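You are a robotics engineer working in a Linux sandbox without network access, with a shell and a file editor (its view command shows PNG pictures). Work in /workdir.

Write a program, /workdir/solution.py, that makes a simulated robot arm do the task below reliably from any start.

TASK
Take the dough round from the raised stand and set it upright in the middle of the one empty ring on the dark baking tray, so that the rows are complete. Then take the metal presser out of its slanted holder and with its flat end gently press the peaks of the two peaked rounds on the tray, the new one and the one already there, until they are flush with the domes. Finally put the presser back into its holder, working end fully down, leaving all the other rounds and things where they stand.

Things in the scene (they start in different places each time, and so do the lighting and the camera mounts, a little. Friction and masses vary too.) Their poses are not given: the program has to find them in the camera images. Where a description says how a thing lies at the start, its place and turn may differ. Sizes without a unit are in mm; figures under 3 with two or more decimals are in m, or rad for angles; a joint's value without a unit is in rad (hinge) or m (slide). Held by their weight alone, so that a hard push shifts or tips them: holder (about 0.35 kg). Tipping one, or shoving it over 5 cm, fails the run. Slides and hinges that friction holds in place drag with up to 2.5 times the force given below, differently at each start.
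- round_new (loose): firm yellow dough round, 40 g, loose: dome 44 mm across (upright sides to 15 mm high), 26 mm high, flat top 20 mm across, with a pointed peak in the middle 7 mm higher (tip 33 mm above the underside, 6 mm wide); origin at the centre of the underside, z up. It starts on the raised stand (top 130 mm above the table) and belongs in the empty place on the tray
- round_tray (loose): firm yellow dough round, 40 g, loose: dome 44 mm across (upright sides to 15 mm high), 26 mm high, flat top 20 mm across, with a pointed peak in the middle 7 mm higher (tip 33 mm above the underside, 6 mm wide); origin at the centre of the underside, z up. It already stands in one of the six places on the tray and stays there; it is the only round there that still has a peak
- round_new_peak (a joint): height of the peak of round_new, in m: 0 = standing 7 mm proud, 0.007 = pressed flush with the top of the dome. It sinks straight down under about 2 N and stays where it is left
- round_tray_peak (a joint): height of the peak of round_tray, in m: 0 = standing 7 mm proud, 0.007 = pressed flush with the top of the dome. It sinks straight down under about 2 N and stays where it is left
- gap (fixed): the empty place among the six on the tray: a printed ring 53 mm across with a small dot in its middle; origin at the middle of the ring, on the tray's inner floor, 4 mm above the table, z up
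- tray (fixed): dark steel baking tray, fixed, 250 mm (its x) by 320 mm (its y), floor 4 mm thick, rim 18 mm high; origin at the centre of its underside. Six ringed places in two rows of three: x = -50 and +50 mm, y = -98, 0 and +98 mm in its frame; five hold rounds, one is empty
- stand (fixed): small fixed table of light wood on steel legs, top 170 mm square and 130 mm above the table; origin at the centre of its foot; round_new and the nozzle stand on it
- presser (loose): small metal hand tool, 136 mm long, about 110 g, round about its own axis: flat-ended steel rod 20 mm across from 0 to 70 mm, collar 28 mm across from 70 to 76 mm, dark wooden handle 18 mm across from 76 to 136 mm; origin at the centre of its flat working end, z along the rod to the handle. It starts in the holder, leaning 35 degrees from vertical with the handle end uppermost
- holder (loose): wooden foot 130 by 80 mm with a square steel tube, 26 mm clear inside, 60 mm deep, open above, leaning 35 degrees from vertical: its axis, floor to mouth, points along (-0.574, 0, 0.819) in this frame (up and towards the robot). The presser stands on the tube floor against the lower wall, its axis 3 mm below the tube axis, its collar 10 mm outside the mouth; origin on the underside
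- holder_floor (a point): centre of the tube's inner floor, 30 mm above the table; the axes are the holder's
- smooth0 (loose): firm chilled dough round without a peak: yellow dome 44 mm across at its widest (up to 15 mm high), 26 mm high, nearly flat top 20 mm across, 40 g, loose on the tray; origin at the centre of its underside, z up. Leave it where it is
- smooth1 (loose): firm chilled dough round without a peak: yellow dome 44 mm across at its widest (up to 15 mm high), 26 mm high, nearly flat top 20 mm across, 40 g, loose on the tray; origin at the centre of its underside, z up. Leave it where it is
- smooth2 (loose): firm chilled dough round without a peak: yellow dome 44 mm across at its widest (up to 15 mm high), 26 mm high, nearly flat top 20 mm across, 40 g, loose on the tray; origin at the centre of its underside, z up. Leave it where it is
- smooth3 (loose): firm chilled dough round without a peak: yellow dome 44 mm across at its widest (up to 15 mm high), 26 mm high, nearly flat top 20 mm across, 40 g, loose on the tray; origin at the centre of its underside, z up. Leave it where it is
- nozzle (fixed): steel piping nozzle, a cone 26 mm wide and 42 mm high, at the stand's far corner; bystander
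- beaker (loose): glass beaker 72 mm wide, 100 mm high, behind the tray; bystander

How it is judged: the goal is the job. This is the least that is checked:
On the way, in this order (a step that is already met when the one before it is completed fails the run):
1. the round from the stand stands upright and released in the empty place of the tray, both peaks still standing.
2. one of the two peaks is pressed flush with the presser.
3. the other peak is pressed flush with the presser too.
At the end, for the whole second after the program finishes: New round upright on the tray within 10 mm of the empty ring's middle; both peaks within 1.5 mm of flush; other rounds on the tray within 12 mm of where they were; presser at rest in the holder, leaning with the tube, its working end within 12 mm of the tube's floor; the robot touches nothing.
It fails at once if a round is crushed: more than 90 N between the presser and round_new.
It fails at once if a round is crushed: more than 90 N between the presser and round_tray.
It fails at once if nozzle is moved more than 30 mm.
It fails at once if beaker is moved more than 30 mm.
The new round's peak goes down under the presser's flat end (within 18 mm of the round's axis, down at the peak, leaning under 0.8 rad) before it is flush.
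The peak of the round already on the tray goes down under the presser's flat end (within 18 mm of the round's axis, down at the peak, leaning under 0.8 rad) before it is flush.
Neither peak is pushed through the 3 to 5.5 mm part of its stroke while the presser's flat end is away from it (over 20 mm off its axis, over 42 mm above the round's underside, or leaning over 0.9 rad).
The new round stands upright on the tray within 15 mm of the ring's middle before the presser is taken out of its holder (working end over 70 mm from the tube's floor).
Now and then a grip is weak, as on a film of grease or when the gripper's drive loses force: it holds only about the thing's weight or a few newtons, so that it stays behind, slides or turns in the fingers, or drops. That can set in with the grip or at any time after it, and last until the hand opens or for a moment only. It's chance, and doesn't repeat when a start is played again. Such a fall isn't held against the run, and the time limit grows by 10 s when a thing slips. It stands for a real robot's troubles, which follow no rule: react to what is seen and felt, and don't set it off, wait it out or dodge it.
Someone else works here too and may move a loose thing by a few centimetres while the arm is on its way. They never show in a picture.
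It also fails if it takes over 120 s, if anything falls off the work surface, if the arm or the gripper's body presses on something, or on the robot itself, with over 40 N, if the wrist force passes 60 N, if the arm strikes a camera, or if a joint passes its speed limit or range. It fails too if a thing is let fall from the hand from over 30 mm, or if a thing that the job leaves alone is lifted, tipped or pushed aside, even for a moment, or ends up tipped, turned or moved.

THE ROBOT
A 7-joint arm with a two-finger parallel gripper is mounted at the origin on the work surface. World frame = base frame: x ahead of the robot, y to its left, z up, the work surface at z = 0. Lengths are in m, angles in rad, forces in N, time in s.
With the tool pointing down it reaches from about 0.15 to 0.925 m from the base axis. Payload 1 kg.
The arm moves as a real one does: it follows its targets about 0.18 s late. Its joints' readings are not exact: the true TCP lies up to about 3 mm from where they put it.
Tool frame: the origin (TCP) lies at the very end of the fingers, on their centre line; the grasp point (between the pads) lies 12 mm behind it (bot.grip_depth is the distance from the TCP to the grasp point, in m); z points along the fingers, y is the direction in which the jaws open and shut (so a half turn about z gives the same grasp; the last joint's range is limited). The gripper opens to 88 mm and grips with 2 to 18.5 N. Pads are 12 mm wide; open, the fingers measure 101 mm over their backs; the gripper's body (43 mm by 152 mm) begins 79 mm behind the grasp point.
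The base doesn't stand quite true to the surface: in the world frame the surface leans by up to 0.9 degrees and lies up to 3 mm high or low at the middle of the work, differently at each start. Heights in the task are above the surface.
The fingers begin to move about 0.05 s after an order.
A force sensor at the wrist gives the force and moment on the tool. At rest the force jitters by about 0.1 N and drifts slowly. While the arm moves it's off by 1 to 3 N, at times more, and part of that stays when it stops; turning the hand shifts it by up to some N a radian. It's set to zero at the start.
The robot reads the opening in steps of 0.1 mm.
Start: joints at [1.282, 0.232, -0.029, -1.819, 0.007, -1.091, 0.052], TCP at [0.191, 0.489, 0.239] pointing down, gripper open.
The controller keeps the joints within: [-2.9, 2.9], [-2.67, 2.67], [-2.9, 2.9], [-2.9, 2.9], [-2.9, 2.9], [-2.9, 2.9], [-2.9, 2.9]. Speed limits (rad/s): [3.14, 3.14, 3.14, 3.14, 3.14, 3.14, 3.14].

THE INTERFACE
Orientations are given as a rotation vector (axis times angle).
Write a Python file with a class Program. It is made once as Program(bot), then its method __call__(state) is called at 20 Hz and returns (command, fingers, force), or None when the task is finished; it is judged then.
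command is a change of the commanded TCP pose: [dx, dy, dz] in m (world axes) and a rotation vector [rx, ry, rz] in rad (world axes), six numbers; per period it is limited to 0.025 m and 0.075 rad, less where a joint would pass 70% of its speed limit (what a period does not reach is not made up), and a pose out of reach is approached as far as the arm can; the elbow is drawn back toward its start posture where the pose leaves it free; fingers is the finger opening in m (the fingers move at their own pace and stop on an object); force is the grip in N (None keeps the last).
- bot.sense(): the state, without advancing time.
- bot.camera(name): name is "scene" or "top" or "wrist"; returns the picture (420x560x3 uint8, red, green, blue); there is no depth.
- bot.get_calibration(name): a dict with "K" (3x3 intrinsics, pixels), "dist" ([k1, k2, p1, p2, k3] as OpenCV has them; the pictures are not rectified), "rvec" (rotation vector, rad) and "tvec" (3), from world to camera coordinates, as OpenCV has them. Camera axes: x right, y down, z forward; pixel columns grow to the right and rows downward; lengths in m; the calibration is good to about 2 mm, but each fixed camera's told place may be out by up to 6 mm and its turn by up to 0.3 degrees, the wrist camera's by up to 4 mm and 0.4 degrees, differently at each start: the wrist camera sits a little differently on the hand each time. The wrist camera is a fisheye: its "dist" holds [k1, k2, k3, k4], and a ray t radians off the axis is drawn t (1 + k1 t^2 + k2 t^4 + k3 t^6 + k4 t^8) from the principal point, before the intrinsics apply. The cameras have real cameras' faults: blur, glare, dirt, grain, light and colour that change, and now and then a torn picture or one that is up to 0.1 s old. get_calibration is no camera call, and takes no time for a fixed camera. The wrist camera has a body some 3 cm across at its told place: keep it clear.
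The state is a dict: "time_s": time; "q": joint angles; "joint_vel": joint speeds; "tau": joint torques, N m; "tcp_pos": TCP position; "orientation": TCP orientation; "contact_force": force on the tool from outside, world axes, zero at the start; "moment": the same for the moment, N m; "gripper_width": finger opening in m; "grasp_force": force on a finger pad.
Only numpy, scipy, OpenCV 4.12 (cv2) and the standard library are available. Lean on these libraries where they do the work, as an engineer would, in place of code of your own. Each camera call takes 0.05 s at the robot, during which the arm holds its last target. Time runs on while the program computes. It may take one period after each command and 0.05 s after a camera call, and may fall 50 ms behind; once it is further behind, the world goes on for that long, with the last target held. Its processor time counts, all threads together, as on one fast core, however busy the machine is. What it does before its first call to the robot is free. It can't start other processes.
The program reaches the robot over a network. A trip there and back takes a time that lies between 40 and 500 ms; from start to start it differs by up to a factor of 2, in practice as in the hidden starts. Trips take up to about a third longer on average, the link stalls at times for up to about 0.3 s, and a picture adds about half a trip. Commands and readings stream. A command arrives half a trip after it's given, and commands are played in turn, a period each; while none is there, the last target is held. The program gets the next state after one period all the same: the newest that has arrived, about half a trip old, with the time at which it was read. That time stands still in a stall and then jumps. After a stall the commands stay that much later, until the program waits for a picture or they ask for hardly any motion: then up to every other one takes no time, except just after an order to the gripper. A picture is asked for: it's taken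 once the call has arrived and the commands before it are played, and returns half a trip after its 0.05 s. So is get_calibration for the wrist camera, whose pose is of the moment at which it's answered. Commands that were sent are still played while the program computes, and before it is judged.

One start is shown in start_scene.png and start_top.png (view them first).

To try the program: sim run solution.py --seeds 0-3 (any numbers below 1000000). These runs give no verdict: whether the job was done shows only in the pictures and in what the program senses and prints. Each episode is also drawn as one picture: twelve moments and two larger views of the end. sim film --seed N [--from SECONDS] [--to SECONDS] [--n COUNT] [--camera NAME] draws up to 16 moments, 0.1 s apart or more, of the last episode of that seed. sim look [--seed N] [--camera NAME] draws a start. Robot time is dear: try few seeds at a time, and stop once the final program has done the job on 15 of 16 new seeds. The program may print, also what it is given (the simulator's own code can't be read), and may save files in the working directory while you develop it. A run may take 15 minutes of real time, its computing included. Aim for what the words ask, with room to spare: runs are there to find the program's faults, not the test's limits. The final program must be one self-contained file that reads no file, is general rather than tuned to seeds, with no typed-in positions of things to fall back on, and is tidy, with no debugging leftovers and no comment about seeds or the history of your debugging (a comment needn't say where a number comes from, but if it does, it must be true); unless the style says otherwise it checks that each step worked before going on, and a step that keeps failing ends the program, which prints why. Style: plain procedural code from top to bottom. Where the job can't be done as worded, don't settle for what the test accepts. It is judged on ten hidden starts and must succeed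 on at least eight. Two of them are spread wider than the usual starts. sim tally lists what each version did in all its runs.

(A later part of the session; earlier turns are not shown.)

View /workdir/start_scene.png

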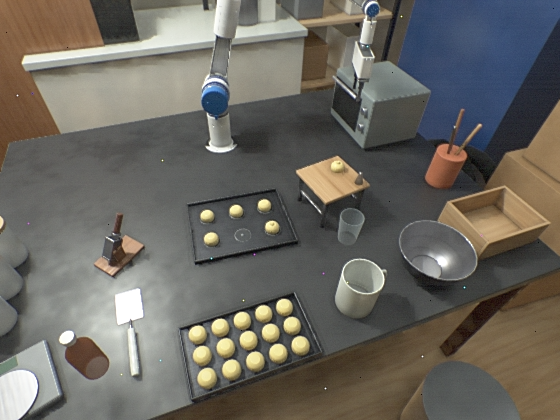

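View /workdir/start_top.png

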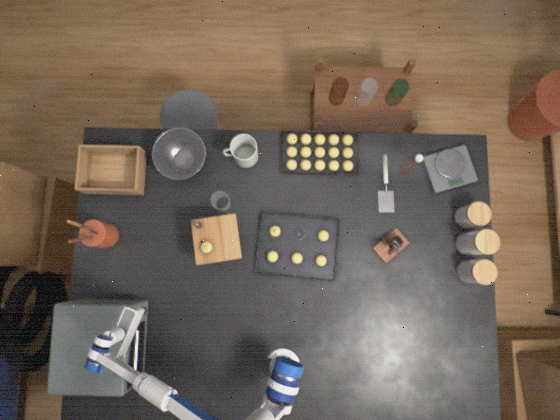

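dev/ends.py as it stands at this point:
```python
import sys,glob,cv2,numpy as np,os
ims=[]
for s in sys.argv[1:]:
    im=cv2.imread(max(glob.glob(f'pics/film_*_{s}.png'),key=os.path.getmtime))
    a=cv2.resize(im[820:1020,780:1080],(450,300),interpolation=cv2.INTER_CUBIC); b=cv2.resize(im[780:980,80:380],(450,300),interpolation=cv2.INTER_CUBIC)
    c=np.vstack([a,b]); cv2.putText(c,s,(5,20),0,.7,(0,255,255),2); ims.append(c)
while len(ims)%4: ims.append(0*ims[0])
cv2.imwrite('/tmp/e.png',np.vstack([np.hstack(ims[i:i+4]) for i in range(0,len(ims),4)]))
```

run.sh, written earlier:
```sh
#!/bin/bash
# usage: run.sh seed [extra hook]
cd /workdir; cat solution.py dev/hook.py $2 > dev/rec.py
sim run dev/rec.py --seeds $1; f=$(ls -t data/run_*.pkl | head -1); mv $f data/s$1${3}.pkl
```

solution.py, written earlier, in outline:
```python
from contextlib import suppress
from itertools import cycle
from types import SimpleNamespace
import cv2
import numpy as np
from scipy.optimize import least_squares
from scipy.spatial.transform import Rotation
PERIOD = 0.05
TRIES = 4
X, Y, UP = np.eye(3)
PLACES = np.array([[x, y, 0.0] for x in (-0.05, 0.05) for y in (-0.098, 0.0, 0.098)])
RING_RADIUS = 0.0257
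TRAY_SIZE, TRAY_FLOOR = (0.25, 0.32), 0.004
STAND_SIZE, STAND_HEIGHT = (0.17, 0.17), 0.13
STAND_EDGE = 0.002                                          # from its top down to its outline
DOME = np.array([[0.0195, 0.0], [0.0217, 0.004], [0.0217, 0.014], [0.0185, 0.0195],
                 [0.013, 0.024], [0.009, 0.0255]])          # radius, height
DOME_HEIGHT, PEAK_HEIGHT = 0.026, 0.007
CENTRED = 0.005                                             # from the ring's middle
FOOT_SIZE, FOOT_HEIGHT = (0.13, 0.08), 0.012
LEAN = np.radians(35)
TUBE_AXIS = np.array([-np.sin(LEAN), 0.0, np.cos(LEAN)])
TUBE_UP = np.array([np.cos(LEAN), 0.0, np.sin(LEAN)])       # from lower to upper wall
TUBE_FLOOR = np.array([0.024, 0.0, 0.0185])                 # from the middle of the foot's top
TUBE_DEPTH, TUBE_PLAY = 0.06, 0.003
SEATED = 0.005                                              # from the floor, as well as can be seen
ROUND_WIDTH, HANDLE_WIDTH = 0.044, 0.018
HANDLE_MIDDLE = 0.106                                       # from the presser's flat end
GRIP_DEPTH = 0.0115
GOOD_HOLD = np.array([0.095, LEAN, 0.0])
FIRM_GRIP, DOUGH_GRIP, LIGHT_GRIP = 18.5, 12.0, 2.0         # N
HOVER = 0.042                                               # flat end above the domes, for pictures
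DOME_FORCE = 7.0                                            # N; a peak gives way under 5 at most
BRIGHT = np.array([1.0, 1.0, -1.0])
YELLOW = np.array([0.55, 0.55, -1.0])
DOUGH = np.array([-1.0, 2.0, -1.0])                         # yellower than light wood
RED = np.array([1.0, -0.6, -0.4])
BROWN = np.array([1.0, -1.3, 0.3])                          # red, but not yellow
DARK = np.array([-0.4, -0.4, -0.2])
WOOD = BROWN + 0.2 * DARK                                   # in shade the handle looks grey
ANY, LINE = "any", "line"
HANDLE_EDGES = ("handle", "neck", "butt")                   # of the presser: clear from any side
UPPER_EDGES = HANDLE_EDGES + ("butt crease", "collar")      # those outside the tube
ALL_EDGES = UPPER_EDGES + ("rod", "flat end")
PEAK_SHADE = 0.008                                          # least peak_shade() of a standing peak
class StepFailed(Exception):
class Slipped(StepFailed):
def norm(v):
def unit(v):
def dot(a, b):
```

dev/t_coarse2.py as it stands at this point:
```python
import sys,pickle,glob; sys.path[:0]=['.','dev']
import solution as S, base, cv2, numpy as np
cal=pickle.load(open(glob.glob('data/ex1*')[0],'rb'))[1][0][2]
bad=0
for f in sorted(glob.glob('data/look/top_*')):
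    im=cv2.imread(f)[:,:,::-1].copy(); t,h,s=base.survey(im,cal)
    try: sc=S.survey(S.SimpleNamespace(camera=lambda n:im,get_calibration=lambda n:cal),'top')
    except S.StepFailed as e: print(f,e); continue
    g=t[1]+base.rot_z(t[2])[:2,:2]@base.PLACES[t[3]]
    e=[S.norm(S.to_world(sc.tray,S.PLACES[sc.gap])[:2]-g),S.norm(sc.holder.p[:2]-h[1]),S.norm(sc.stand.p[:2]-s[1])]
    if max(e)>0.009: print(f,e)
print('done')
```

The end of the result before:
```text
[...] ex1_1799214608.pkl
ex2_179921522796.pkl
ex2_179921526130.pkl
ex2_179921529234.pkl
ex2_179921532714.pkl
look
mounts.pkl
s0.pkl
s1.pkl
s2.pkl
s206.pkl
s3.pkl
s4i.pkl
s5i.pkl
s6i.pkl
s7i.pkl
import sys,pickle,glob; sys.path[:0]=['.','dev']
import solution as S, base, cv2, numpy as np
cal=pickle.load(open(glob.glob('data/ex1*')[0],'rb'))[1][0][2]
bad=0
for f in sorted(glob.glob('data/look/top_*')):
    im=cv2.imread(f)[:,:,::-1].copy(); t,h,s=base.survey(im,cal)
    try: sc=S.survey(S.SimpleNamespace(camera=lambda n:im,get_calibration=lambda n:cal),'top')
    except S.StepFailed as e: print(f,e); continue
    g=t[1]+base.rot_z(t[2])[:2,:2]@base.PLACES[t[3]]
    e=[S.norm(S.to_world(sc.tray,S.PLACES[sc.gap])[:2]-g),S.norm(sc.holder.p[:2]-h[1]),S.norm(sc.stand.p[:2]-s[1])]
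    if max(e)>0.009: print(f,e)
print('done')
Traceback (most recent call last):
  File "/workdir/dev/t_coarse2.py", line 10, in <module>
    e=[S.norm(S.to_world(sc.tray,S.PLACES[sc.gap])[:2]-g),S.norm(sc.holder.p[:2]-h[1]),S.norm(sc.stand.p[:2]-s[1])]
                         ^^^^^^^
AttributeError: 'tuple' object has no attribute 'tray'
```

```bash
cd /workdir && sed -i "s/try: sc=S.survey(\(.*\))$/try: sc=S.SimpleNamespace(**dict(zip(('tray','gap','holder','stand'),S.survey(\1))))/" dev/t_coarse2.py && python3 dev/t_coarse2.py; ls data/look | wc -l; ls data/look | cut -d_ -f1 | sort | uniq -c
```

```text
done
120
     60 scene
     60 top
```

```bash
cd /workdir && cat > dev/t_coarse3.py <<'E'
import sys,pickle,glob; sys.path[:0]=['.','dev']
import solution as S, base, cv2, numpy as np
D=pickle.load(open(glob.glob('data/ex1*')[0],'rb'))
print([(x[0] if isinstance(x[0],str) else type(x[0])) for x in D[1][:4]] if isinstance(D[1],list) else type(D[1]))
for d in D[:3]:
    try: print([ (type(y), y if isinstance(y,str) else '') for y in d[0]])
    except Exception as e: print(e)
E
python3 dev/t_coarse3.py
```

```bash
cd /workdir && sim run solution.py --seeds 300-303 2>&1 | tail -60
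```

```text
['top', 'scene', 'wrist', 'wrist']
[(<class 'dict'>, ''), (<class 'tuple'>, ''), (<class 'numpy.ndarray'>, '')]
[(<class 'str'>, 'top'), (<class 'numpy.ndarray'>, ''), (<class 'dict'>, ''), (<class 'dict'>, '')]
```

```text
seed 300: ran (71.9 s, 0.98 s of it while the program computed)
  peaks (forces smoothed over 0.04 s; joint_speed as a share of its limit): {'wrist_N': 8.94, 'joint_speed': 0.36}
  printed:
     23.4 s: the round stands upright, 1.4 mm from the ring's middle
     44.6 s: pressed down to the dome; the peak's shade went from 0.091 to 0.001
     55.4 s: pressed down to the dome; the peak's shade went from 0.101 to 0.001
     70.4 s: the presser is back, seen 1.5 mm from the tube's floor
     70.4 s: done
seed 301: ran (70.63 s, 1.14 s of it while the program computed)
  peaks (forces smoothed over 0.04 s; joint_speed as a share of its limit): {'wrist_N': 7.61, 'joint_speed': 0.36}
  printed:
     25.9 s: the round stands upright, 1.9 mm from the ring's middle
     47.1 s: pressed down to the dome; the peak's shade went from 0.070 to 0.000
     55.2 s: pressed down to the dome; the peak's shade went from 0.067 to 0.000
     69.2 s: the presser is back, seen 2.4 mm from the tube's floor
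     69.2 s: done
seed 302: ran (71.54 s, 1.14 s of it while the program computed)
  peaks (forces smoothed over 0.04 s; joint_speed as a share of its limit): {'wrist_N': 7.43, 'joint_speed': 0.36}
  printed:
     23.8 s: the round stands upright, 2.5 mm from the ring's middle
     48.5 s: pressed down to the dome; the peak's shade went from 0.099 to 0.002
     58.4 s: pressed down to the dome; the peak's shade went from 0.088 to 0.001
     70.1 s: the presser is back, seen 3.5 mm from the tube's floor
     70.1 s: done
seed 303: ran (73.96 s, 1.25 s of it while the program computed)
  peaks (forces smoothed over 0.04 s; joint_speed as a share of its limit): {'wrist_N': 11.02, 'joint_speed': 0.36}
  printed:
     25.1 s: the round stands upright, 0.4 mm from the ring's middle
     46.0 s: pressed down to the dome; the peak's shade went from 0.087 to 0.002
     56.6 s: pressed down to the dome; the peak's shade went from 0.065 to 0.003
     72.5 s: the presser is back, seen 3.1 mm from the tube's floor
     72.5 s: done
seed 300 drawn, picture: /workdir/pics/film_27_300.png
seed 301 drawn, picture: /workdir/pics/film_27_301.png
seed 302 drawn, picture: /workdir/pics/film_27_302.png
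seed 303 drawn, picture: /workdir/pics/film_27_303.png
4 run
```

```bash
cd /workdir && cat > dev/t_coarse3.py <<'E'
import sys,pickle,glob; sys.path[:0]=['.','dev']
import solution as S, base, cv2, numpy as np
D=pickle.load(open(glob.glob('data/ex1*')[0],'rb'))[1]
cal={'top':D[0][2],'scene':D[1][2]}
ok=fail=wrong=0
for f in sorted(glob.glob('data/look/top_*')):
    r={}
    for c in cal:
        im=cv2.imread(f.replace('top_',c+'_'))[:,:,::-1].copy()
        try: r[c]=S.survey(S.SimpleNamespace(camera=lambda n:im,get_calibration=lambda n:cal[n]),c)
        except S.StepFailed as e: r[c]=str(e)
    if isinstance(r['scene'],str): fail+=1; print(f,r['scene']); continue
    g=[S.to_world(v[0],S.PLACES[v[1]]) for v in r.values()]
    e=[S.norm(g[0]-g[1])]+[S.norm(r['top'][i].p-r['scene'][i].p) for i in (2,3)]
    if max(e)>0.03: wrong+=1; print(f,np.round(e,3))
    else: ok+=1
print(ok,fail,wrong)
E
python3 dev/t_coarse3.py; python3 dev/ends.py 300 301 302 303
```

View /tmp/e.png

```text
data/look/top_101.png [0.024 0.038 0.02 ]
data/look/top_104.png [0.044 0.032 0.046]
data/look/top_105.png [0.024 0.033 0.028]
data/look/top_106.png [0.027 0.022 0.034]
data/look/top_107.png [0.028 0.023 0.04 ]
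data/look/top_108.png [0.028 0.029 0.038]
data/look/top_110.png [0.044 0.05  0.02 ]
data/look/top_111.png [0.024 0.027 0.03 ]
data/look/top_112.png [0.061 0.052 0.057]
data/look/top_113.png [0.038 0.032 0.047]
data/look/top_114.png [0.03  0.014 0.034]
data/look/top_116.png [0.02  0.033 0.004]
data/look/top_118.png [0.049 0.306 0.064]
data/look/top_119.png [0.051 0.047 0.057]
data/look/top_120.png [0.026 0.004 0.045]
data/look/top_121.png [0.002 0.009 0.034]
data/look/top_122.png [0.036 0.048 0.048]
data/look/top_123.png [0.013 0.034 0.008]
data/look/top_124.png [0.054 0.044 0.053]
data/look/top_125.png [0.021 0.032 0.032]
data/look/top_126.png [0.047 0.049 0.054]
data/look/top_127.png [0.025 0.048 0.029]
data/look/top_128.png [0.065 0.051 0.069]
data/look/top_129.png [0.02  0.018 0.034]
data/look/top_133.png [0.048 0.046 0.062]
data/look/top_134.png [0.013 0.02  0.034]
data/look/top_137.png [0.051 0.038 0.058]
data/look/top_139.png [0.033 0.025 0.032]
data/look/top_143.png [0.05  0.037 0.057]
data/look/top_145.png [0.025 0.024 0.034]
data/look/top_146.png [0.028 0.356 0.051]
data/look/top_147.png [0.032 0.036 0.036]
data/look/top_148.png [0.031 0.017 0.043]
data/look/top_149.png [0.037 0.038 0.045]
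data/look/top_150.png [0.047 0.034 0.041]
data/look/top_151.png [0.015 0.011 0.04 ]
data/look/top_154.png [0.018 0.032 0.006]
data/look/top_155.png [0.058 0.077 0.062]
data/look/top_156.png [0.041 0.041 0.041]
data/look/top_159.png [0.054 0.049 0.066]
20 0 40
```

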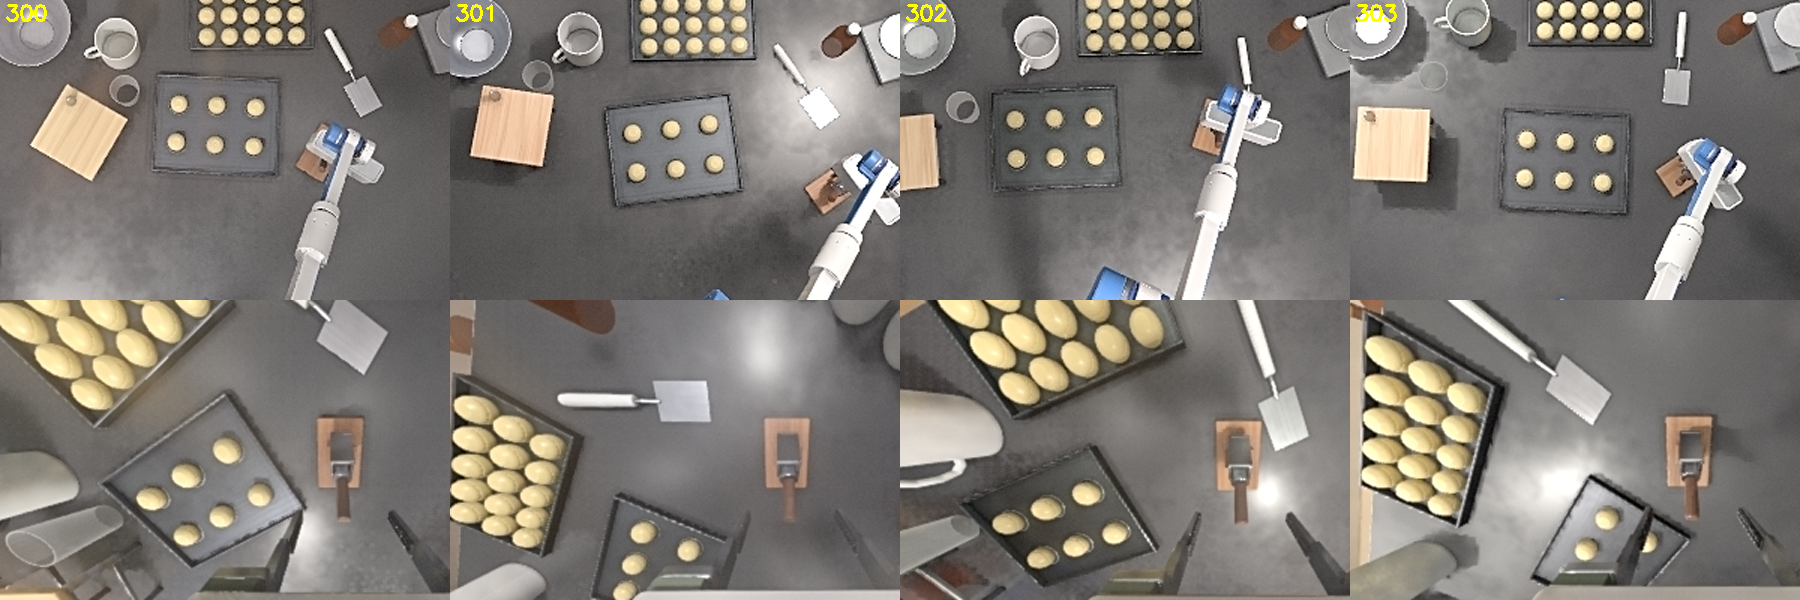

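```bash
cd /workdir && sim run solution.py --seeds 304-307 2>&1 | grep -v drawn; python3 dev/ends.py 304 305 306 307
```

View /tmp/e.png

```text
seed 304: ran (77.08 s, 0.72 s of it while the program computed)
  peaks (forces smoothed over 0.04 s; joint_speed as a share of its limit): {'wrist_N': 8.1, 'joint_speed': 0.43}
  printed:
     24.7 s: the round stands upright, 1.9 mm from the ring's middle
     49.3 s: pressed down to the dome; the peak's shade went from 0.020 to 0.000
     58.6 s: pressed down to the dome; the peak's shade went from 0.025 to 0.000
     75.7 s: the presser is back, seen -0.3 mm from the tube's floor
     75.7 s: done
seed 305: ran (73.94 s, 1.15 s of it while the program computed)
  peaks (forces smoothed over 0.04 s; joint_speed as a share of its limit): {'wrist_N': 10.31, 'joint_speed': 0.36}
  printed:
     24.0 s: the round stands upright, 1.2 mm from the ring's middle
     46.4 s: pressed down to the dome; the peak's shade went from 0.100 to 0.004
     57.5 s: pressed down to the dome; the peak's shade went from 0.085 to 0.002
     72.4 s: the presser is back, seen 3.3 mm from the tube's floor
     72.4 s: done
seed 306: ran (94.32 s, 3.32 s of it while the program computed)
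  peaks (forces smoothed over 0.04 s; joint_speed as a share of its limit): {'wrist_N': 10.09, 'joint_speed': 0.35}
  printed:
     24.9 s: the round stands upright, 1.5 mm from the ring's middle
     46.6 s: pressed down to the dome; the peak's shade went from 0.103 to 0.001
     56.3 s: pressed down to the dome; the peak's shade went from 0.106 to 0.002
     71.0 s: using the presser: the presser is not fully down in its holder
     75.9 s: using the presser: the loose presser is not seen clearly
     81.4 s: using the presser: the loose presser is not seen clearly
     87.1 s: using the presser: the loose presser is not seen clearly
     92.7 s: using the presser: the loose presser is not seen clearly
     92.7 s: stopped, using the presser keeps failing: the loose presser is not seen clearly
seed 307: ran (85.9 s, 0.89 s of it while the program computed)
  peaks (forces smoothed over 0.04 s; joint_speed as a share of its limit): {'wrist_N': 8.16, 'joint_speed': 0.36}
  printed:
     12.2 s: the fingers closed to 43 mm with 2.3 N
     13.3 s: the fingers closed to 43 mm with 3.5 N
     28.4 s: the round stands upright, 1.3 mm from the ring's middle
     55.3 s: pressed down to the dome; the peak's shade went from 0.100 to 0.001
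     65.8 s: pressed down to the dome; the peak's shade went from 0.108 to 0.006
     84.5 s: the presser is back, seen 2.2 mm from the tube's floor
     84.5 s: done
4 run
```

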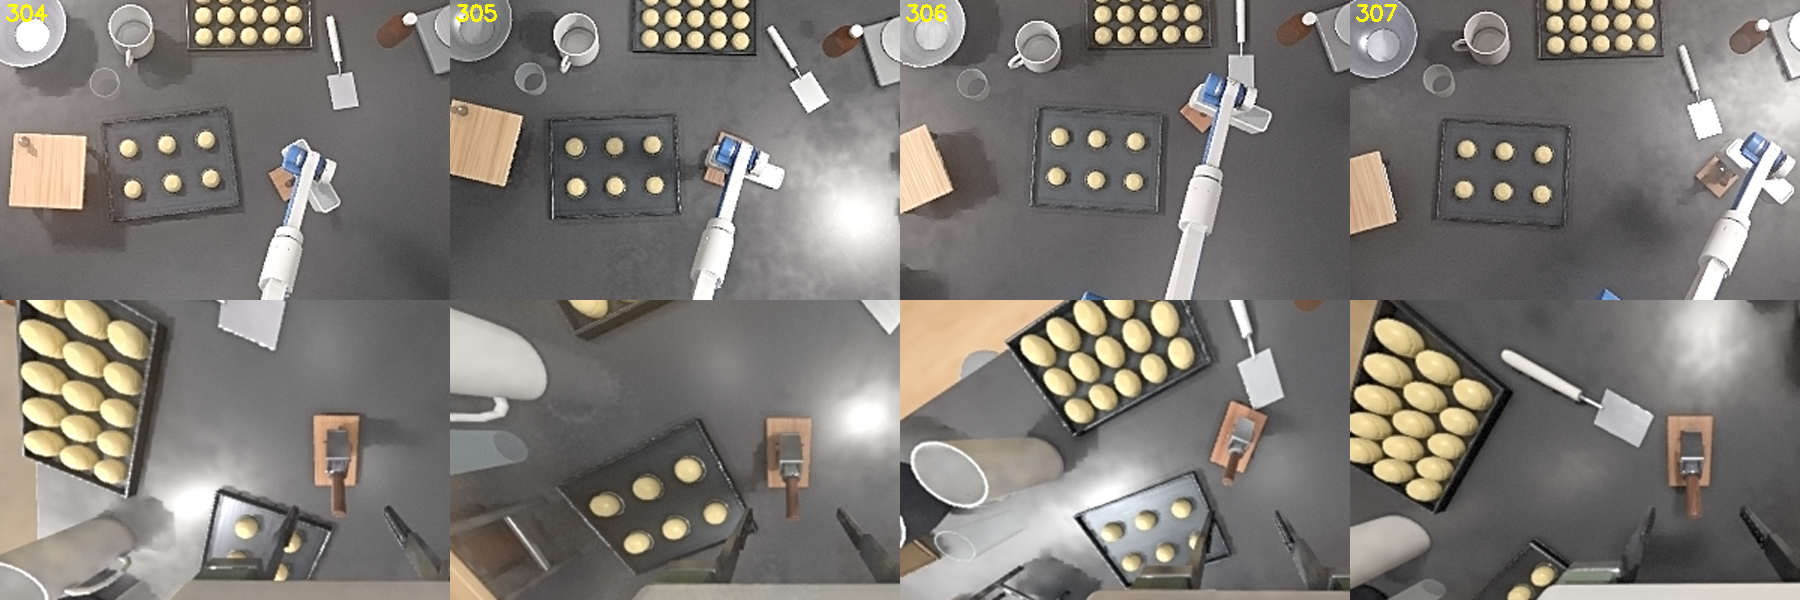

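```bash
cd /workdir && dev/run.sh 306 2>&1 | tail -20; cat dev/offlib.py dev/show.py
```

```text
seed 306: ran (96.78 s, 3.52 s of it while the program computed)
  peaks (forces smoothed over 0.04 s; joint_speed as a share of its limit): {'wrist_N': 8.52, 'joint_speed': 0.35}
  printed:
     26.8 s: the round stands upright, 1.2 mm from the ring's middle
     48.8 s: pressed down to the dome; the peak's shade went from 0.104 to 0.001
     58.6 s: pressed down to the dome; the peak's shade went from 0.106 to 0.002
     73.3 s: using the presser: the presser is not fully down in its holder
     78.3 s: using the presser: the loose presser is not seen clearly
     83.6 s: using the presser: the loose presser is not seen clearly
     89.3 s: using the presser: the loose presser is not seen clearly
     95.0 s: using the presser: the loose presser is not seen clearly
     95.0 s: stopped, using the presser keeps failing: the loose presser is not seen clearly
seed 306 drawn, picture: /workdir/pics/film_32_306.png
1 run
import sys,pickle,glob,time; sys.path.insert(0,'.')
import solution as S
from solution import *
np.set_printoptions(precision=4,suppress=True,linewidth=170)
def ex2():
    for f,m in zip(sorted(glob.glob('data/ex2*')),pickle.load(open('data/mounts.pkl','rb'))):
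        log,pics,info=pickle.load(open(f,'rb'))
        bot=SimpleNamespace(camera=lambda n:pics['top'][0],get_calibration=lambda n:pics['top' if n=='top' else 'start'][1])
        hand=lambda st:SimpleNamespace(p=st['tcp_pos'],R=turn(st['orientation']))
        lens=read_lens(bot,hand(pics['start'][2]))
        def V(k,m=m): raw,_,st=pics[k]; return aimed(SimpleNamespace(raw=raw,image=cv2.GaussianBlur(np.float32(raw),(0,0),.7),hand=hand(st),lens=lens,width=st['gripper_width']),m)
        yield bot,V,m,info
def crop(v,c,r,z,P=None):
    M=np.array([[z,0,-(c[0]-r)*z],[0,z,-(c[1]-r)*z]],float)
    im=cv2.warpAffine(v.raw[:,:,::-1].copy(),M,(int(2*r*z),int(2*r*z)),flags=cv2.INTER_CUBIC)
    if P is not None:
        for q in project(v,P): cv2.circle(im,(int(round((q[0]-c[0]+r)*z)),int(round((q[1]-c[1]+r)*z))),1,(0,255,0),-1)
    return im
def views(name):
    R=pickle.load(open(f'data/s{name}.pkl','rb'))
    return [SimpleNamespace(**v,image=cv2.GaussianBlur(np.float32(v['raw']),(0,0),.7)*(100/max(float(np.median(v['raw'])),30))) for v in R['views']],R
def scene_of(R):
    F=R['fits']; xt=[f[4] for f in F if 'rings_model' in f[1]][-1]; st=[f[4] for f in F if 'fit_mount.<locals>.model' in f[1]][0]; h=[f[4] for f in F if 'fit_holder' in f[1]][-1]
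    return SimpleNamespace(tray=frame(xt[:3],xt[3],xt[4:]),stand=frame(st[6:9],st[9],st[10:12]),holder=frame(h[:3],h[3],xt[4:]))
import sys,pickle,cv2,numpy as np
R=pickle.load(open(f'data/s{sys.argv[1]}.pkl','rb')); idx=[int(a) for a in sys.argv[2:]] or range(len(R['views']))
z=1.4 if len(idx)>6 else 2.2; ims=[]
for i in idx:
    v=R['views'][i]; M=np.array([[z,0,-150*z],[0,z,-90*z]])
    im=cv2.warpAffine(v['raw'][:,:,::-1].copy(),M,(int(260*z),int(260*z)),flags=cv2.INTER_CUBIC); txt=f"{i} t={v['t']:.0f}"
    for j,name,px,s,x in R['fits']:
        if j==i:
            txt+=f' {s:.2f}'
            for q in px: cv2.circle(im,(int(round((q[0]-150)*z)),int(round((q[1]-90)*z))),0 if z<2 else 1,(0,255,0),-1)
    cv2.putText(im,txt,(3,12),0,0.42,(0,255,255)); ims.append(im)
n=5 if z<2 else 3
while len(ims)%n: ims.append(0*ims[0])
cv2.imwrite('/tmp/v.png',np.vstack([np.hstack(ims[i:i+n]) for i in range(0,len(ims),n)]))
```

```bash
cd /workdir && cat > dev/t306.py <<'E'
import sys; sys.path.insert(0,'dev')
from offlib import *
import glob,os
ims=[]
for n in ['306','0','1','2','3','206','4i','5i','6i','7i']:
    V,R=views(n); sc=scene_of(R)
    for j,name,px,s,x in R['fits']:
        if 'fit_holder' in name:
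            v=V[j]; h=frame(x[:3],x[3],sc.tray.tilt)
            p,_=hand_in_tube(h,GOOD_HOLD,0.0,-TUBE_PLAY)
            if v.width<0.07 or abs(v.hand.p[2]-p[2]-0.075)>0.02: continue
            def outlines(x,names=HANDLE_EDGES):
                along, sideways = (np.asarray(q)[..., None] for q in x)
                tip = to_world(h, TUBE_FLOOR - TUBE_PLAY * TUBE_UP + along * TUBE_AXIS)
                axis = unit(TUBE_AXIS + sideways * Y) @ h.R.T
                return presser_outlines(v, tip, axis, names)
            tried = combinations(np.arange(-0.002, 0.03, 0.002), np.arange(-0.06, 0.061, 0.015))
            sc_=np.array([edge_score(v,*o) for o in outlines(tried,UPPER_EDGES)]); b=sc_[:3].sum(0).argmax()
            print(n,j,round(v.t),tried[:,b],sc_[:,b],round(sc_[:3,b].sum(),2),presser_in_holder(v,h))
            if n=='306' or len(ims)<8:
                P=np.vstack([o[0][0] for o in outlines(tried[:,b])]); ims.append(crop(v,project(v,P.mean(0))-[0,15],45,5,P))
while len(ims)%4: ims.append(0*ims[0])
cv2.imwrite('/tmp/v.png',np.vstack([np.hstack(ims[i:i+4]) for i in range(0,len(ims),4)]))
E
python3 dev/t306.py
```

View /tmp/v.png

```text
306 6 31 [-0.002 -0.015] [0.2712 0.6174 0.8619 0.8493 1.1258] 1.75 None
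306 15 73 [ 0.    -0.015] [0.3121 0.6179 0.7786 0.7    1.0376] 1.71 None
306 16 74 [ 0.    -0.015] [0.3326 0.5495 0.8113 0.6939 1.0553] 1.69 None
306 20 80 [ 0.    -0.015] [0.3371 0.5423 0.8405 0.7184 0.9911] 1.72 None
306 24 85 [ 0.    -0.015] [0.3241 0.4895 0.8063 0.6606 0.9727] 1.62 None
306 28 91 [ 0.    -0.015] [0.3287 0.4936 0.8052 0.6352 0.9982] 1.63 None
0 6 28 [-0.002 -0.015] [1.0241 0.9908 1.1224 1.3593 1.082 ] 3.14 -0.001801884480944923
1 8 34 [0. 0.] [0.8518 1.1629 1.2747 1.4228 1.2727] 3.29 8.496374885675098e-05
1 17 76 [0.002 0.015] [1.0388 1.1433 1.3504 1.4123 0.9965] 3.53 0.00179905536756777
2 6 25 [ 0.    -0.015] [0.7888 0.7088 0.9603 0.98   0.9652] 2.46 -0.0002663766807545012
2 15 71 [0. 0.] [0.7802 0.6838 0.9849 1.1361 1.0363] 2.45 -1.512721443097941e-05
3 6 25 [ 0.002 -0.015] [1.0734 0.9643 1.0864 0.3705 1.196 ] 3.12 0.0011568652870149571
3 19 80 [0.002 0.   ] [1.0064 0.8949 1.1569 0.829  1.1305] 3.06 0.0017678601953764294
206 6 25 [ 0.002 -0.015] [1.3053 1.275  1.2345 1.3249 1.205 ] 3.81 0.0010343378184132835
206 15 69 [0.004 0.   ] [1.2904 1.2393 1.2727 1.4276 1.0632] 3.8 0.0036240110142529646
4i 9 33 [0. 0.] [1.2552 1.1082 1.3602 1.4749 1.2136] 3.72 -0.00041202888974838797
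4i 25 98 [0.004 0.045] [0.16   1.2544 0.548  0.5215 1.123 ] 1.96 0.00395322940000181
4i 26 100 [ 0.   -0.06] [0.2821 1.0343 0.1167 0.3972 1.0743] 1.43 None
4i 27 101 [ 0.   -0.06] [0.2943 1.1555 0.0921 0.3616 1.0584] 1.54 None
5i 6 27 [ 0.    -0.015] [0.8533 1.0612 1.194  1.4104 0.8752] 3.11 -2.7954532607561526e-05
6i 6 27 [0. 0.] [0.6654 0.4106 1.179  1.4437 1.1827] 2.26 -0.0005318206767840739
6i 24 113 [0.002 0.   ] [0.6405 0.638  1.2443 1.3271 1.0958] 2.52 0.002014253236248703
7i 15 51 [ 0.    -0.015] [ 1.13    1.0149  1.1254 -0.1946  0.9778] 3.27 -0.00018488175834098565
7i 28 119 [0.002 0.   ] [1.1773 1.0272 1.1139 0.8703 1.0315] 3.32 0.0020345243606156947
```

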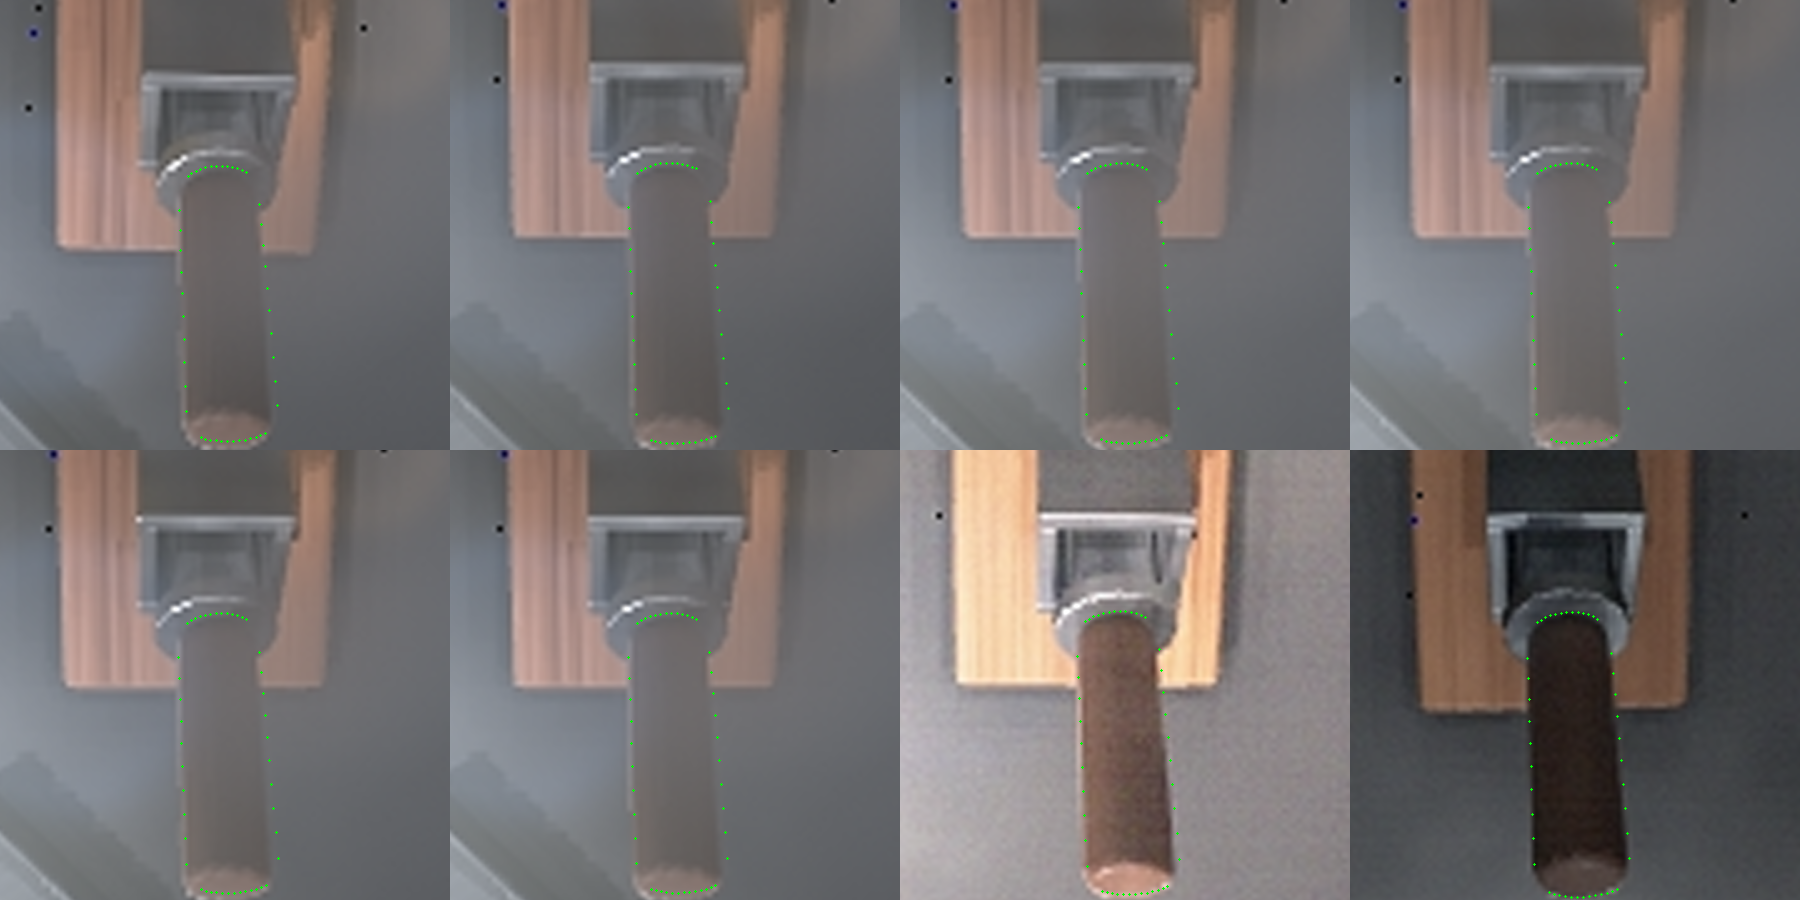

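```bash
cd /workdir && cat > dev/t306b.py <<'E'
import sys; sys.path.insert(0,'dev')
from offlib import *
ims=[]
def test(v,h):
    def outlines(x,names=HANDLE_EDGES,wood=WOOD):
        along, sideways = (np.asarray(q)[..., None] for q in x)
        tip = to_world(h, TUBE_FLOOR - TUBE_PLAY * TUBE_UP + along * TUBE_AXIS)
        axis = unit(TUBE_AXIS + sideways * Y) @ h.R.T
        return presser_outlines(v, tip, axis, names,wood)
    tried = combinations(np.arange(-0.002, 0.03, 0.002), np.arange(-0.06, 0.061, 0.015))
    s=total_score(v,outlines(tried)); b=s.argmax()
    x,sup=fit(lambda x:[(v,*p) for p in outlines(x)],tried[:,b],[0.002,0.02],(3,2))
    e=[find_edges(v,*o,4) for o in outlines(x,UPPER_EDGES)]
    sup2=[np.mean((np.abs(q[2])<1.5)&(q[3]>1)) for q in e]
    return x,round(s[b],2),np.round(sup,2),np.round(sup2,2),outlines(x)
for n in ['306','0','1','2','3','206','4i','5i','6i','7i']:
    V,R=views(n); sc=scene_of(R)
    for j,name,px,s,x in R['fits']:
        if 'fit_holder' in name:
            v=V[j]; h=frame(x[:3],x[3],sc.tray.tilt)
            p,_=hand_in_tube(h,GOOD_HOLD,0.0,-TUBE_PLAY)
            if v.width<0.07 or abs(v.hand.p[2]-p[2]-0.075)>0.02: continue
            r=test(v,h); print(n,j,*r[:4])
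            for d in (0.03,-0.03): print('      shifted',*test(v,frame(h.p+d*h.R[:,1],h.yaw,h.tilt))[:4])
            if n=='4i':
                P=np.vstack([o[0][0] for o in r[4]]); ims.append(crop(v,project(v,P.mean(0))-[0,15],45,5,P))
cv2.imwrite('/tmp/v.png',np.hstack(ims))
E
python3 dev/t306b.py
```

View /tmp/v.png

```text
306 6 [-0.0012 -0.0134] 1.75 [0.6  0.08 1.  ] [0.8  0.15 1.   0.85 0.69]
      shifted [0.0015 0.0007] 0.53 [0.05 0.23 0.23] [0.1  0.23 0.38 0.   0.15]
      shifted [ 0.0274 -0.0577] 0.03 [0. 0. 0.] [0. 0. 0. 0. 0.]
306 15 [ 0.0008 -0.0132] 1.71 [0.5  0.62 1.  ] [0.8  0.62 1.   0.69 0.92]
      shifted [-0.0003 -0.0054] 0.43 [0.05 0.   0.15] [0.05 0.08 0.31 0.   0.54]
      shifted [ 0.0244 -0.0646] 0.03 [0. 0. 0.] [0. 0. 0. 0. 0.]
306 16 [ 0.0007 -0.0142] 1.69 [0.45 0.31 1.  ] [0.75 0.31 1.   0.62 0.92]
      shifted [-0.0011 -0.0263] 0.41 [0.05 0.15 0.23] [0.05 0.15 0.23 0.   0.38]
      shifted [ 0.0284 -0.058 ] -0.03 [0.   0.   0.15] [0.   0.   0.15 0.   0.  ]
306 20 [ 0.0007 -0.0136] 1.72 [0.5  0.23 1.  ] [0.8  0.23 1.   0.69 0.92]
      shifted [-0.0006 -0.0266] 0.43 [0.05 0.23 0.23] [0.05 0.23 0.31 0.   0.23]
      shifted [ 0.0215 -0.0062] -0.03 [0. 0. 0.] [0.   0.   0.   0.   0.15]
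306 24 [ 0.0008 -0.0123] 1.62 [0.55 0.   1.  ] [0.75 0.   1.   0.62 0.92]
      shifted [-0.0031  0.0124] 0.46 [0.05 0.   0.23] [0.05 0.   0.31 0.   0.31]
      shifted [ 0.0247 -0.0587] 0.01 [0. 0. 0.] [0. 0. 0. 0. 0.]
306 28 [ 0.0008 -0.0122] 1.63 [0.55 0.08 1.  ] [0.8  0.08 1.   0.54 0.85]
      shifted [ 0.0006 -0.0181] 0.41 [0.05 0.23 0.23] [0.1  0.23 0.31 0.   0.31]
      shifted [ 0.0238 -0.0183] 0.02 [0. 0. 0.] [0. 0. 0. 0. 0.]
0 6 [-0.0018 -0.0106] 3.14 [1.   0.77 1.  ] [1.   0.77 1.   1.   0.92]
      shifted [ 0.0159 -0.0592] 0.54 [0.05 1.   0.  ] [0.1  1.   0.   0.   0.15]
      shifted [ 0.0256 -0.0766] 0.23 [0.05 0.   0.31] [0.05 0.   0.31 0.31 0.23]
1 8 [0.0001 0.0027] 3.29 [0.85 1.   1.  ] [0.9  1.   1.   1.   0.77]
      shifted [0.0243 0.057 ] 0.72 [0.25 0.15 0.46] [0.25 0.15 0.77 0.   0.31]
      shifted [0.0014 0.0566] 0.25 [0.15 0.31 0.38] [0.2  0.31 0.38 0.31 0.31]
1 17 [0.0018 0.0124] 3.53 [1.   0.77 1.  ] [1.   0.77 1.   0.62 0.77]
      shifted [ 0.0276 -0.0706] 1.08 [0.2  0.   0.23] [0.25 0.   0.38 0.15 0.15]
      shifted [0.0014 0.061 ] 0.36 [0.3  0.   0.62] [0.3  0.15 0.62 0.   0.38]
2 6 [-0.0004 -0.0141] 2.46 [0.75 0.08 1.  ] [0.9  0.08 1.   0.85 0.54]
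      shifted [-0.0006  0.0124] 0.27 [0.   0.08 0.  ] [0.   0.08 0.   0.   0.08]
      shifted [ 0.0235 -0.0006] 0.1 [0.   0.   0.15] [0.   0.   0.15 0.   0.  ]
2 15 [-0.0001 -0.0056] 2.45 [0.5 0.  1. ] [0.9  0.08 1.   0.85 0.77]
      shifted [-0.0035 -0.0695] 0.37 [0.15 0.   0.  ] [0.15 0.   0.   0.   0.23]
      shifted [ 0.0279 -0.0399] 0.11 [0. 0. 0.] [0.   0.   0.15 0.   0.  ]
3 6 [ 0.001  -0.0129] 3.12 [0.75 0.15 1.  ] [0.95 0.15 1.   0.92 0.85]
      shifted [-0.0025 -0.0713] 0.24 [0.15 0.   0.  ] [0.15 0.   0.   0.   0.23]
      shifted [-0.0024  0.0647] 0.12 [0.1 0.  0. ] [0.1  0.   0.   0.   0.31]
3 19 [ 0.0017 -0.009 ] 3.06 [0.7  0.08 1.  ] [1.   0.08 1.   0.69 0.92]
      shifted [-0.0029 -0.063 ] 0.23 [0.1 0.  0. ] [0.1  0.   0.   0.   0.08]
      shifted [-0.0028  0.0646] 0.09 [0.1  0.08 0.  ] [0.1  0.08 0.   0.   0.15]
206 6 [ 0.001  -0.0089] 3.81 [0.95 0.38 1.  ] [1.   0.54 1.   1.   0.85]
      shifted [ 0.0076 -0.0433] 0.81 [0.15 0.62 0.62] [0.2  0.62 0.62 0.38 0.31]
      shifted [0.0288 0.0621] -0.22 [0.3  0.38 0.23] [0.4  0.54 0.23 0.23 0.31]
206 15 [0.0036 0.0025] 3.8 [0.9  0.54 1.  ] [1.   0.54 1.   0.92 0.85]
      shifted [ 0.0096 -0.0458] 1.11 [0.35 0.31 1.  ] [0.45 0.54 1.   0.31 0.38]
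      shifted [-0.003   0.0573] 0.05 [0.25 0.38 0.46] [0.35 0.46 0.46 0.15 0.31]
4i 9 [-0.0004  0.0022] 3.72 [1.   0.77 1.  ] [1.   0.77 1.   1.   0.77]
      shifted [ 0.003  -0.0101] 0.27 [0.   0.23 0.  ] [0.   0.38 0.   0.31 0.31]
      shifted [0.0008 0.0493] 0.22 [0.1  0.08 0.15] [0.15 0.08 0.15 0.   0.31]
4i 25 [0.0038 0.0426] 1.96 [0.3  0.85 0.31] [0.35 0.85 0.46 0.46 0.46]
      shifted [0.0016 0.0202] 0.28 [0.2  0.08 0.  ] [0.2  0.08 0.   0.69 0.15]
      shifted [-0.0017  0.0546] 0.04 [0. 0. 0.] [0.   0.   0.   0.54 0.  ]
4i 26 [-0.0001 -0.0614] 1.43 [0.3  0.77 0.  ] [0.4  0.77 0.   0.15 0.23]
      shifted [ 0.0131 -0.0315] 0.27 [0.   0.23 0.  ] [0.   0.31 0.   0.08 0.15]
      shifted [0.0004 0.0464] -0.02 [0. 0. 0.] [0.05 0.   0.   0.   0.15]
4i 27 [-0.0003 -0.059 ] 1.54 [0.25 0.77 0.  ] [0.4  0.77 0.   0.   0.23]
      shifted [ 0.0095 -0.0419] 0.17 [0.   0.08 0.  ] [0.   0.15 0.   0.   0.08]
      shifted [-0.0024  0.0516] 0.01 [0. 0. 0.] [0.   0.   0.   0.   0.15]
5i 6 [ 0.     -0.0145] 3.11 [0.9  0.62 1.  ] [0.95 0.69 1.   1.   0.85]
      shifted [-0.0029 -0.0673] 0.51 [0.1  0.15 0.  ] [0.2  0.23 0.   0.38 0.15]
      shifted [0.001  0.0573] 0.34 [0.05 0.31 0.38] [0.05 0.31 0.38 0.   0.38]
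6i 6 [-0.0006 -0.0004] 2.26 [0.9  0.23 1.  ] [0.9  0.31 1.   1.   0.92]
      shifted [ 0.0002 -0.012 ] 0.79 [0.35 0.23 0.46] [0.5  0.31 0.69 0.38 0.31]
      shifted [0.0063 0.0622] 0.29 [0.2  0.38 0.08] [0.3  0.46 0.15 0.08 0.15]
6i 24 [0.002 0.003] 2.52 [0.8  0.46 1.  ] [0.8  0.46 1.   0.54 0.77]
      shifted [ 0.0052 -0.0384] 0.64 [0.3  0.23 0.15] [0.35 0.38 0.23 0.31 0.23]
      shifted [ 0.0289 -0.0045] 0.37 [0.1  0.46 0.08] [0.15 0.62 0.46 0.23 0.54]
7i 15 [-0.0002 -0.0107] 3.27 [1.   0.15 1.  ] [1.   0.23 1.   1.   0.62]
      shifted [-0.0025 -0.0617] 0.22 [0.15 0.   0.  ] [0.2  0.   0.   0.   0.15]
      shifted [ 0.0178 -0.0709] 0.03 [0. 0. 0.] [0.   0.   0.   0.   0.08]
7i 28 [0.002  0.0019] 3.32 [1.   0.08 1.  ] [1.   0.08 1.   1.   0.62]
      shifted [-0.003 -0.077] 0.22 [0.25 0.08 0.  ] [0.25 0.08 0.   0.   0.23]
      shifted [ 0.0157 -0.052 ] 0.05 [0.05 0.   0.  ] [0.05 0.   0.   0.31 0.15]
```

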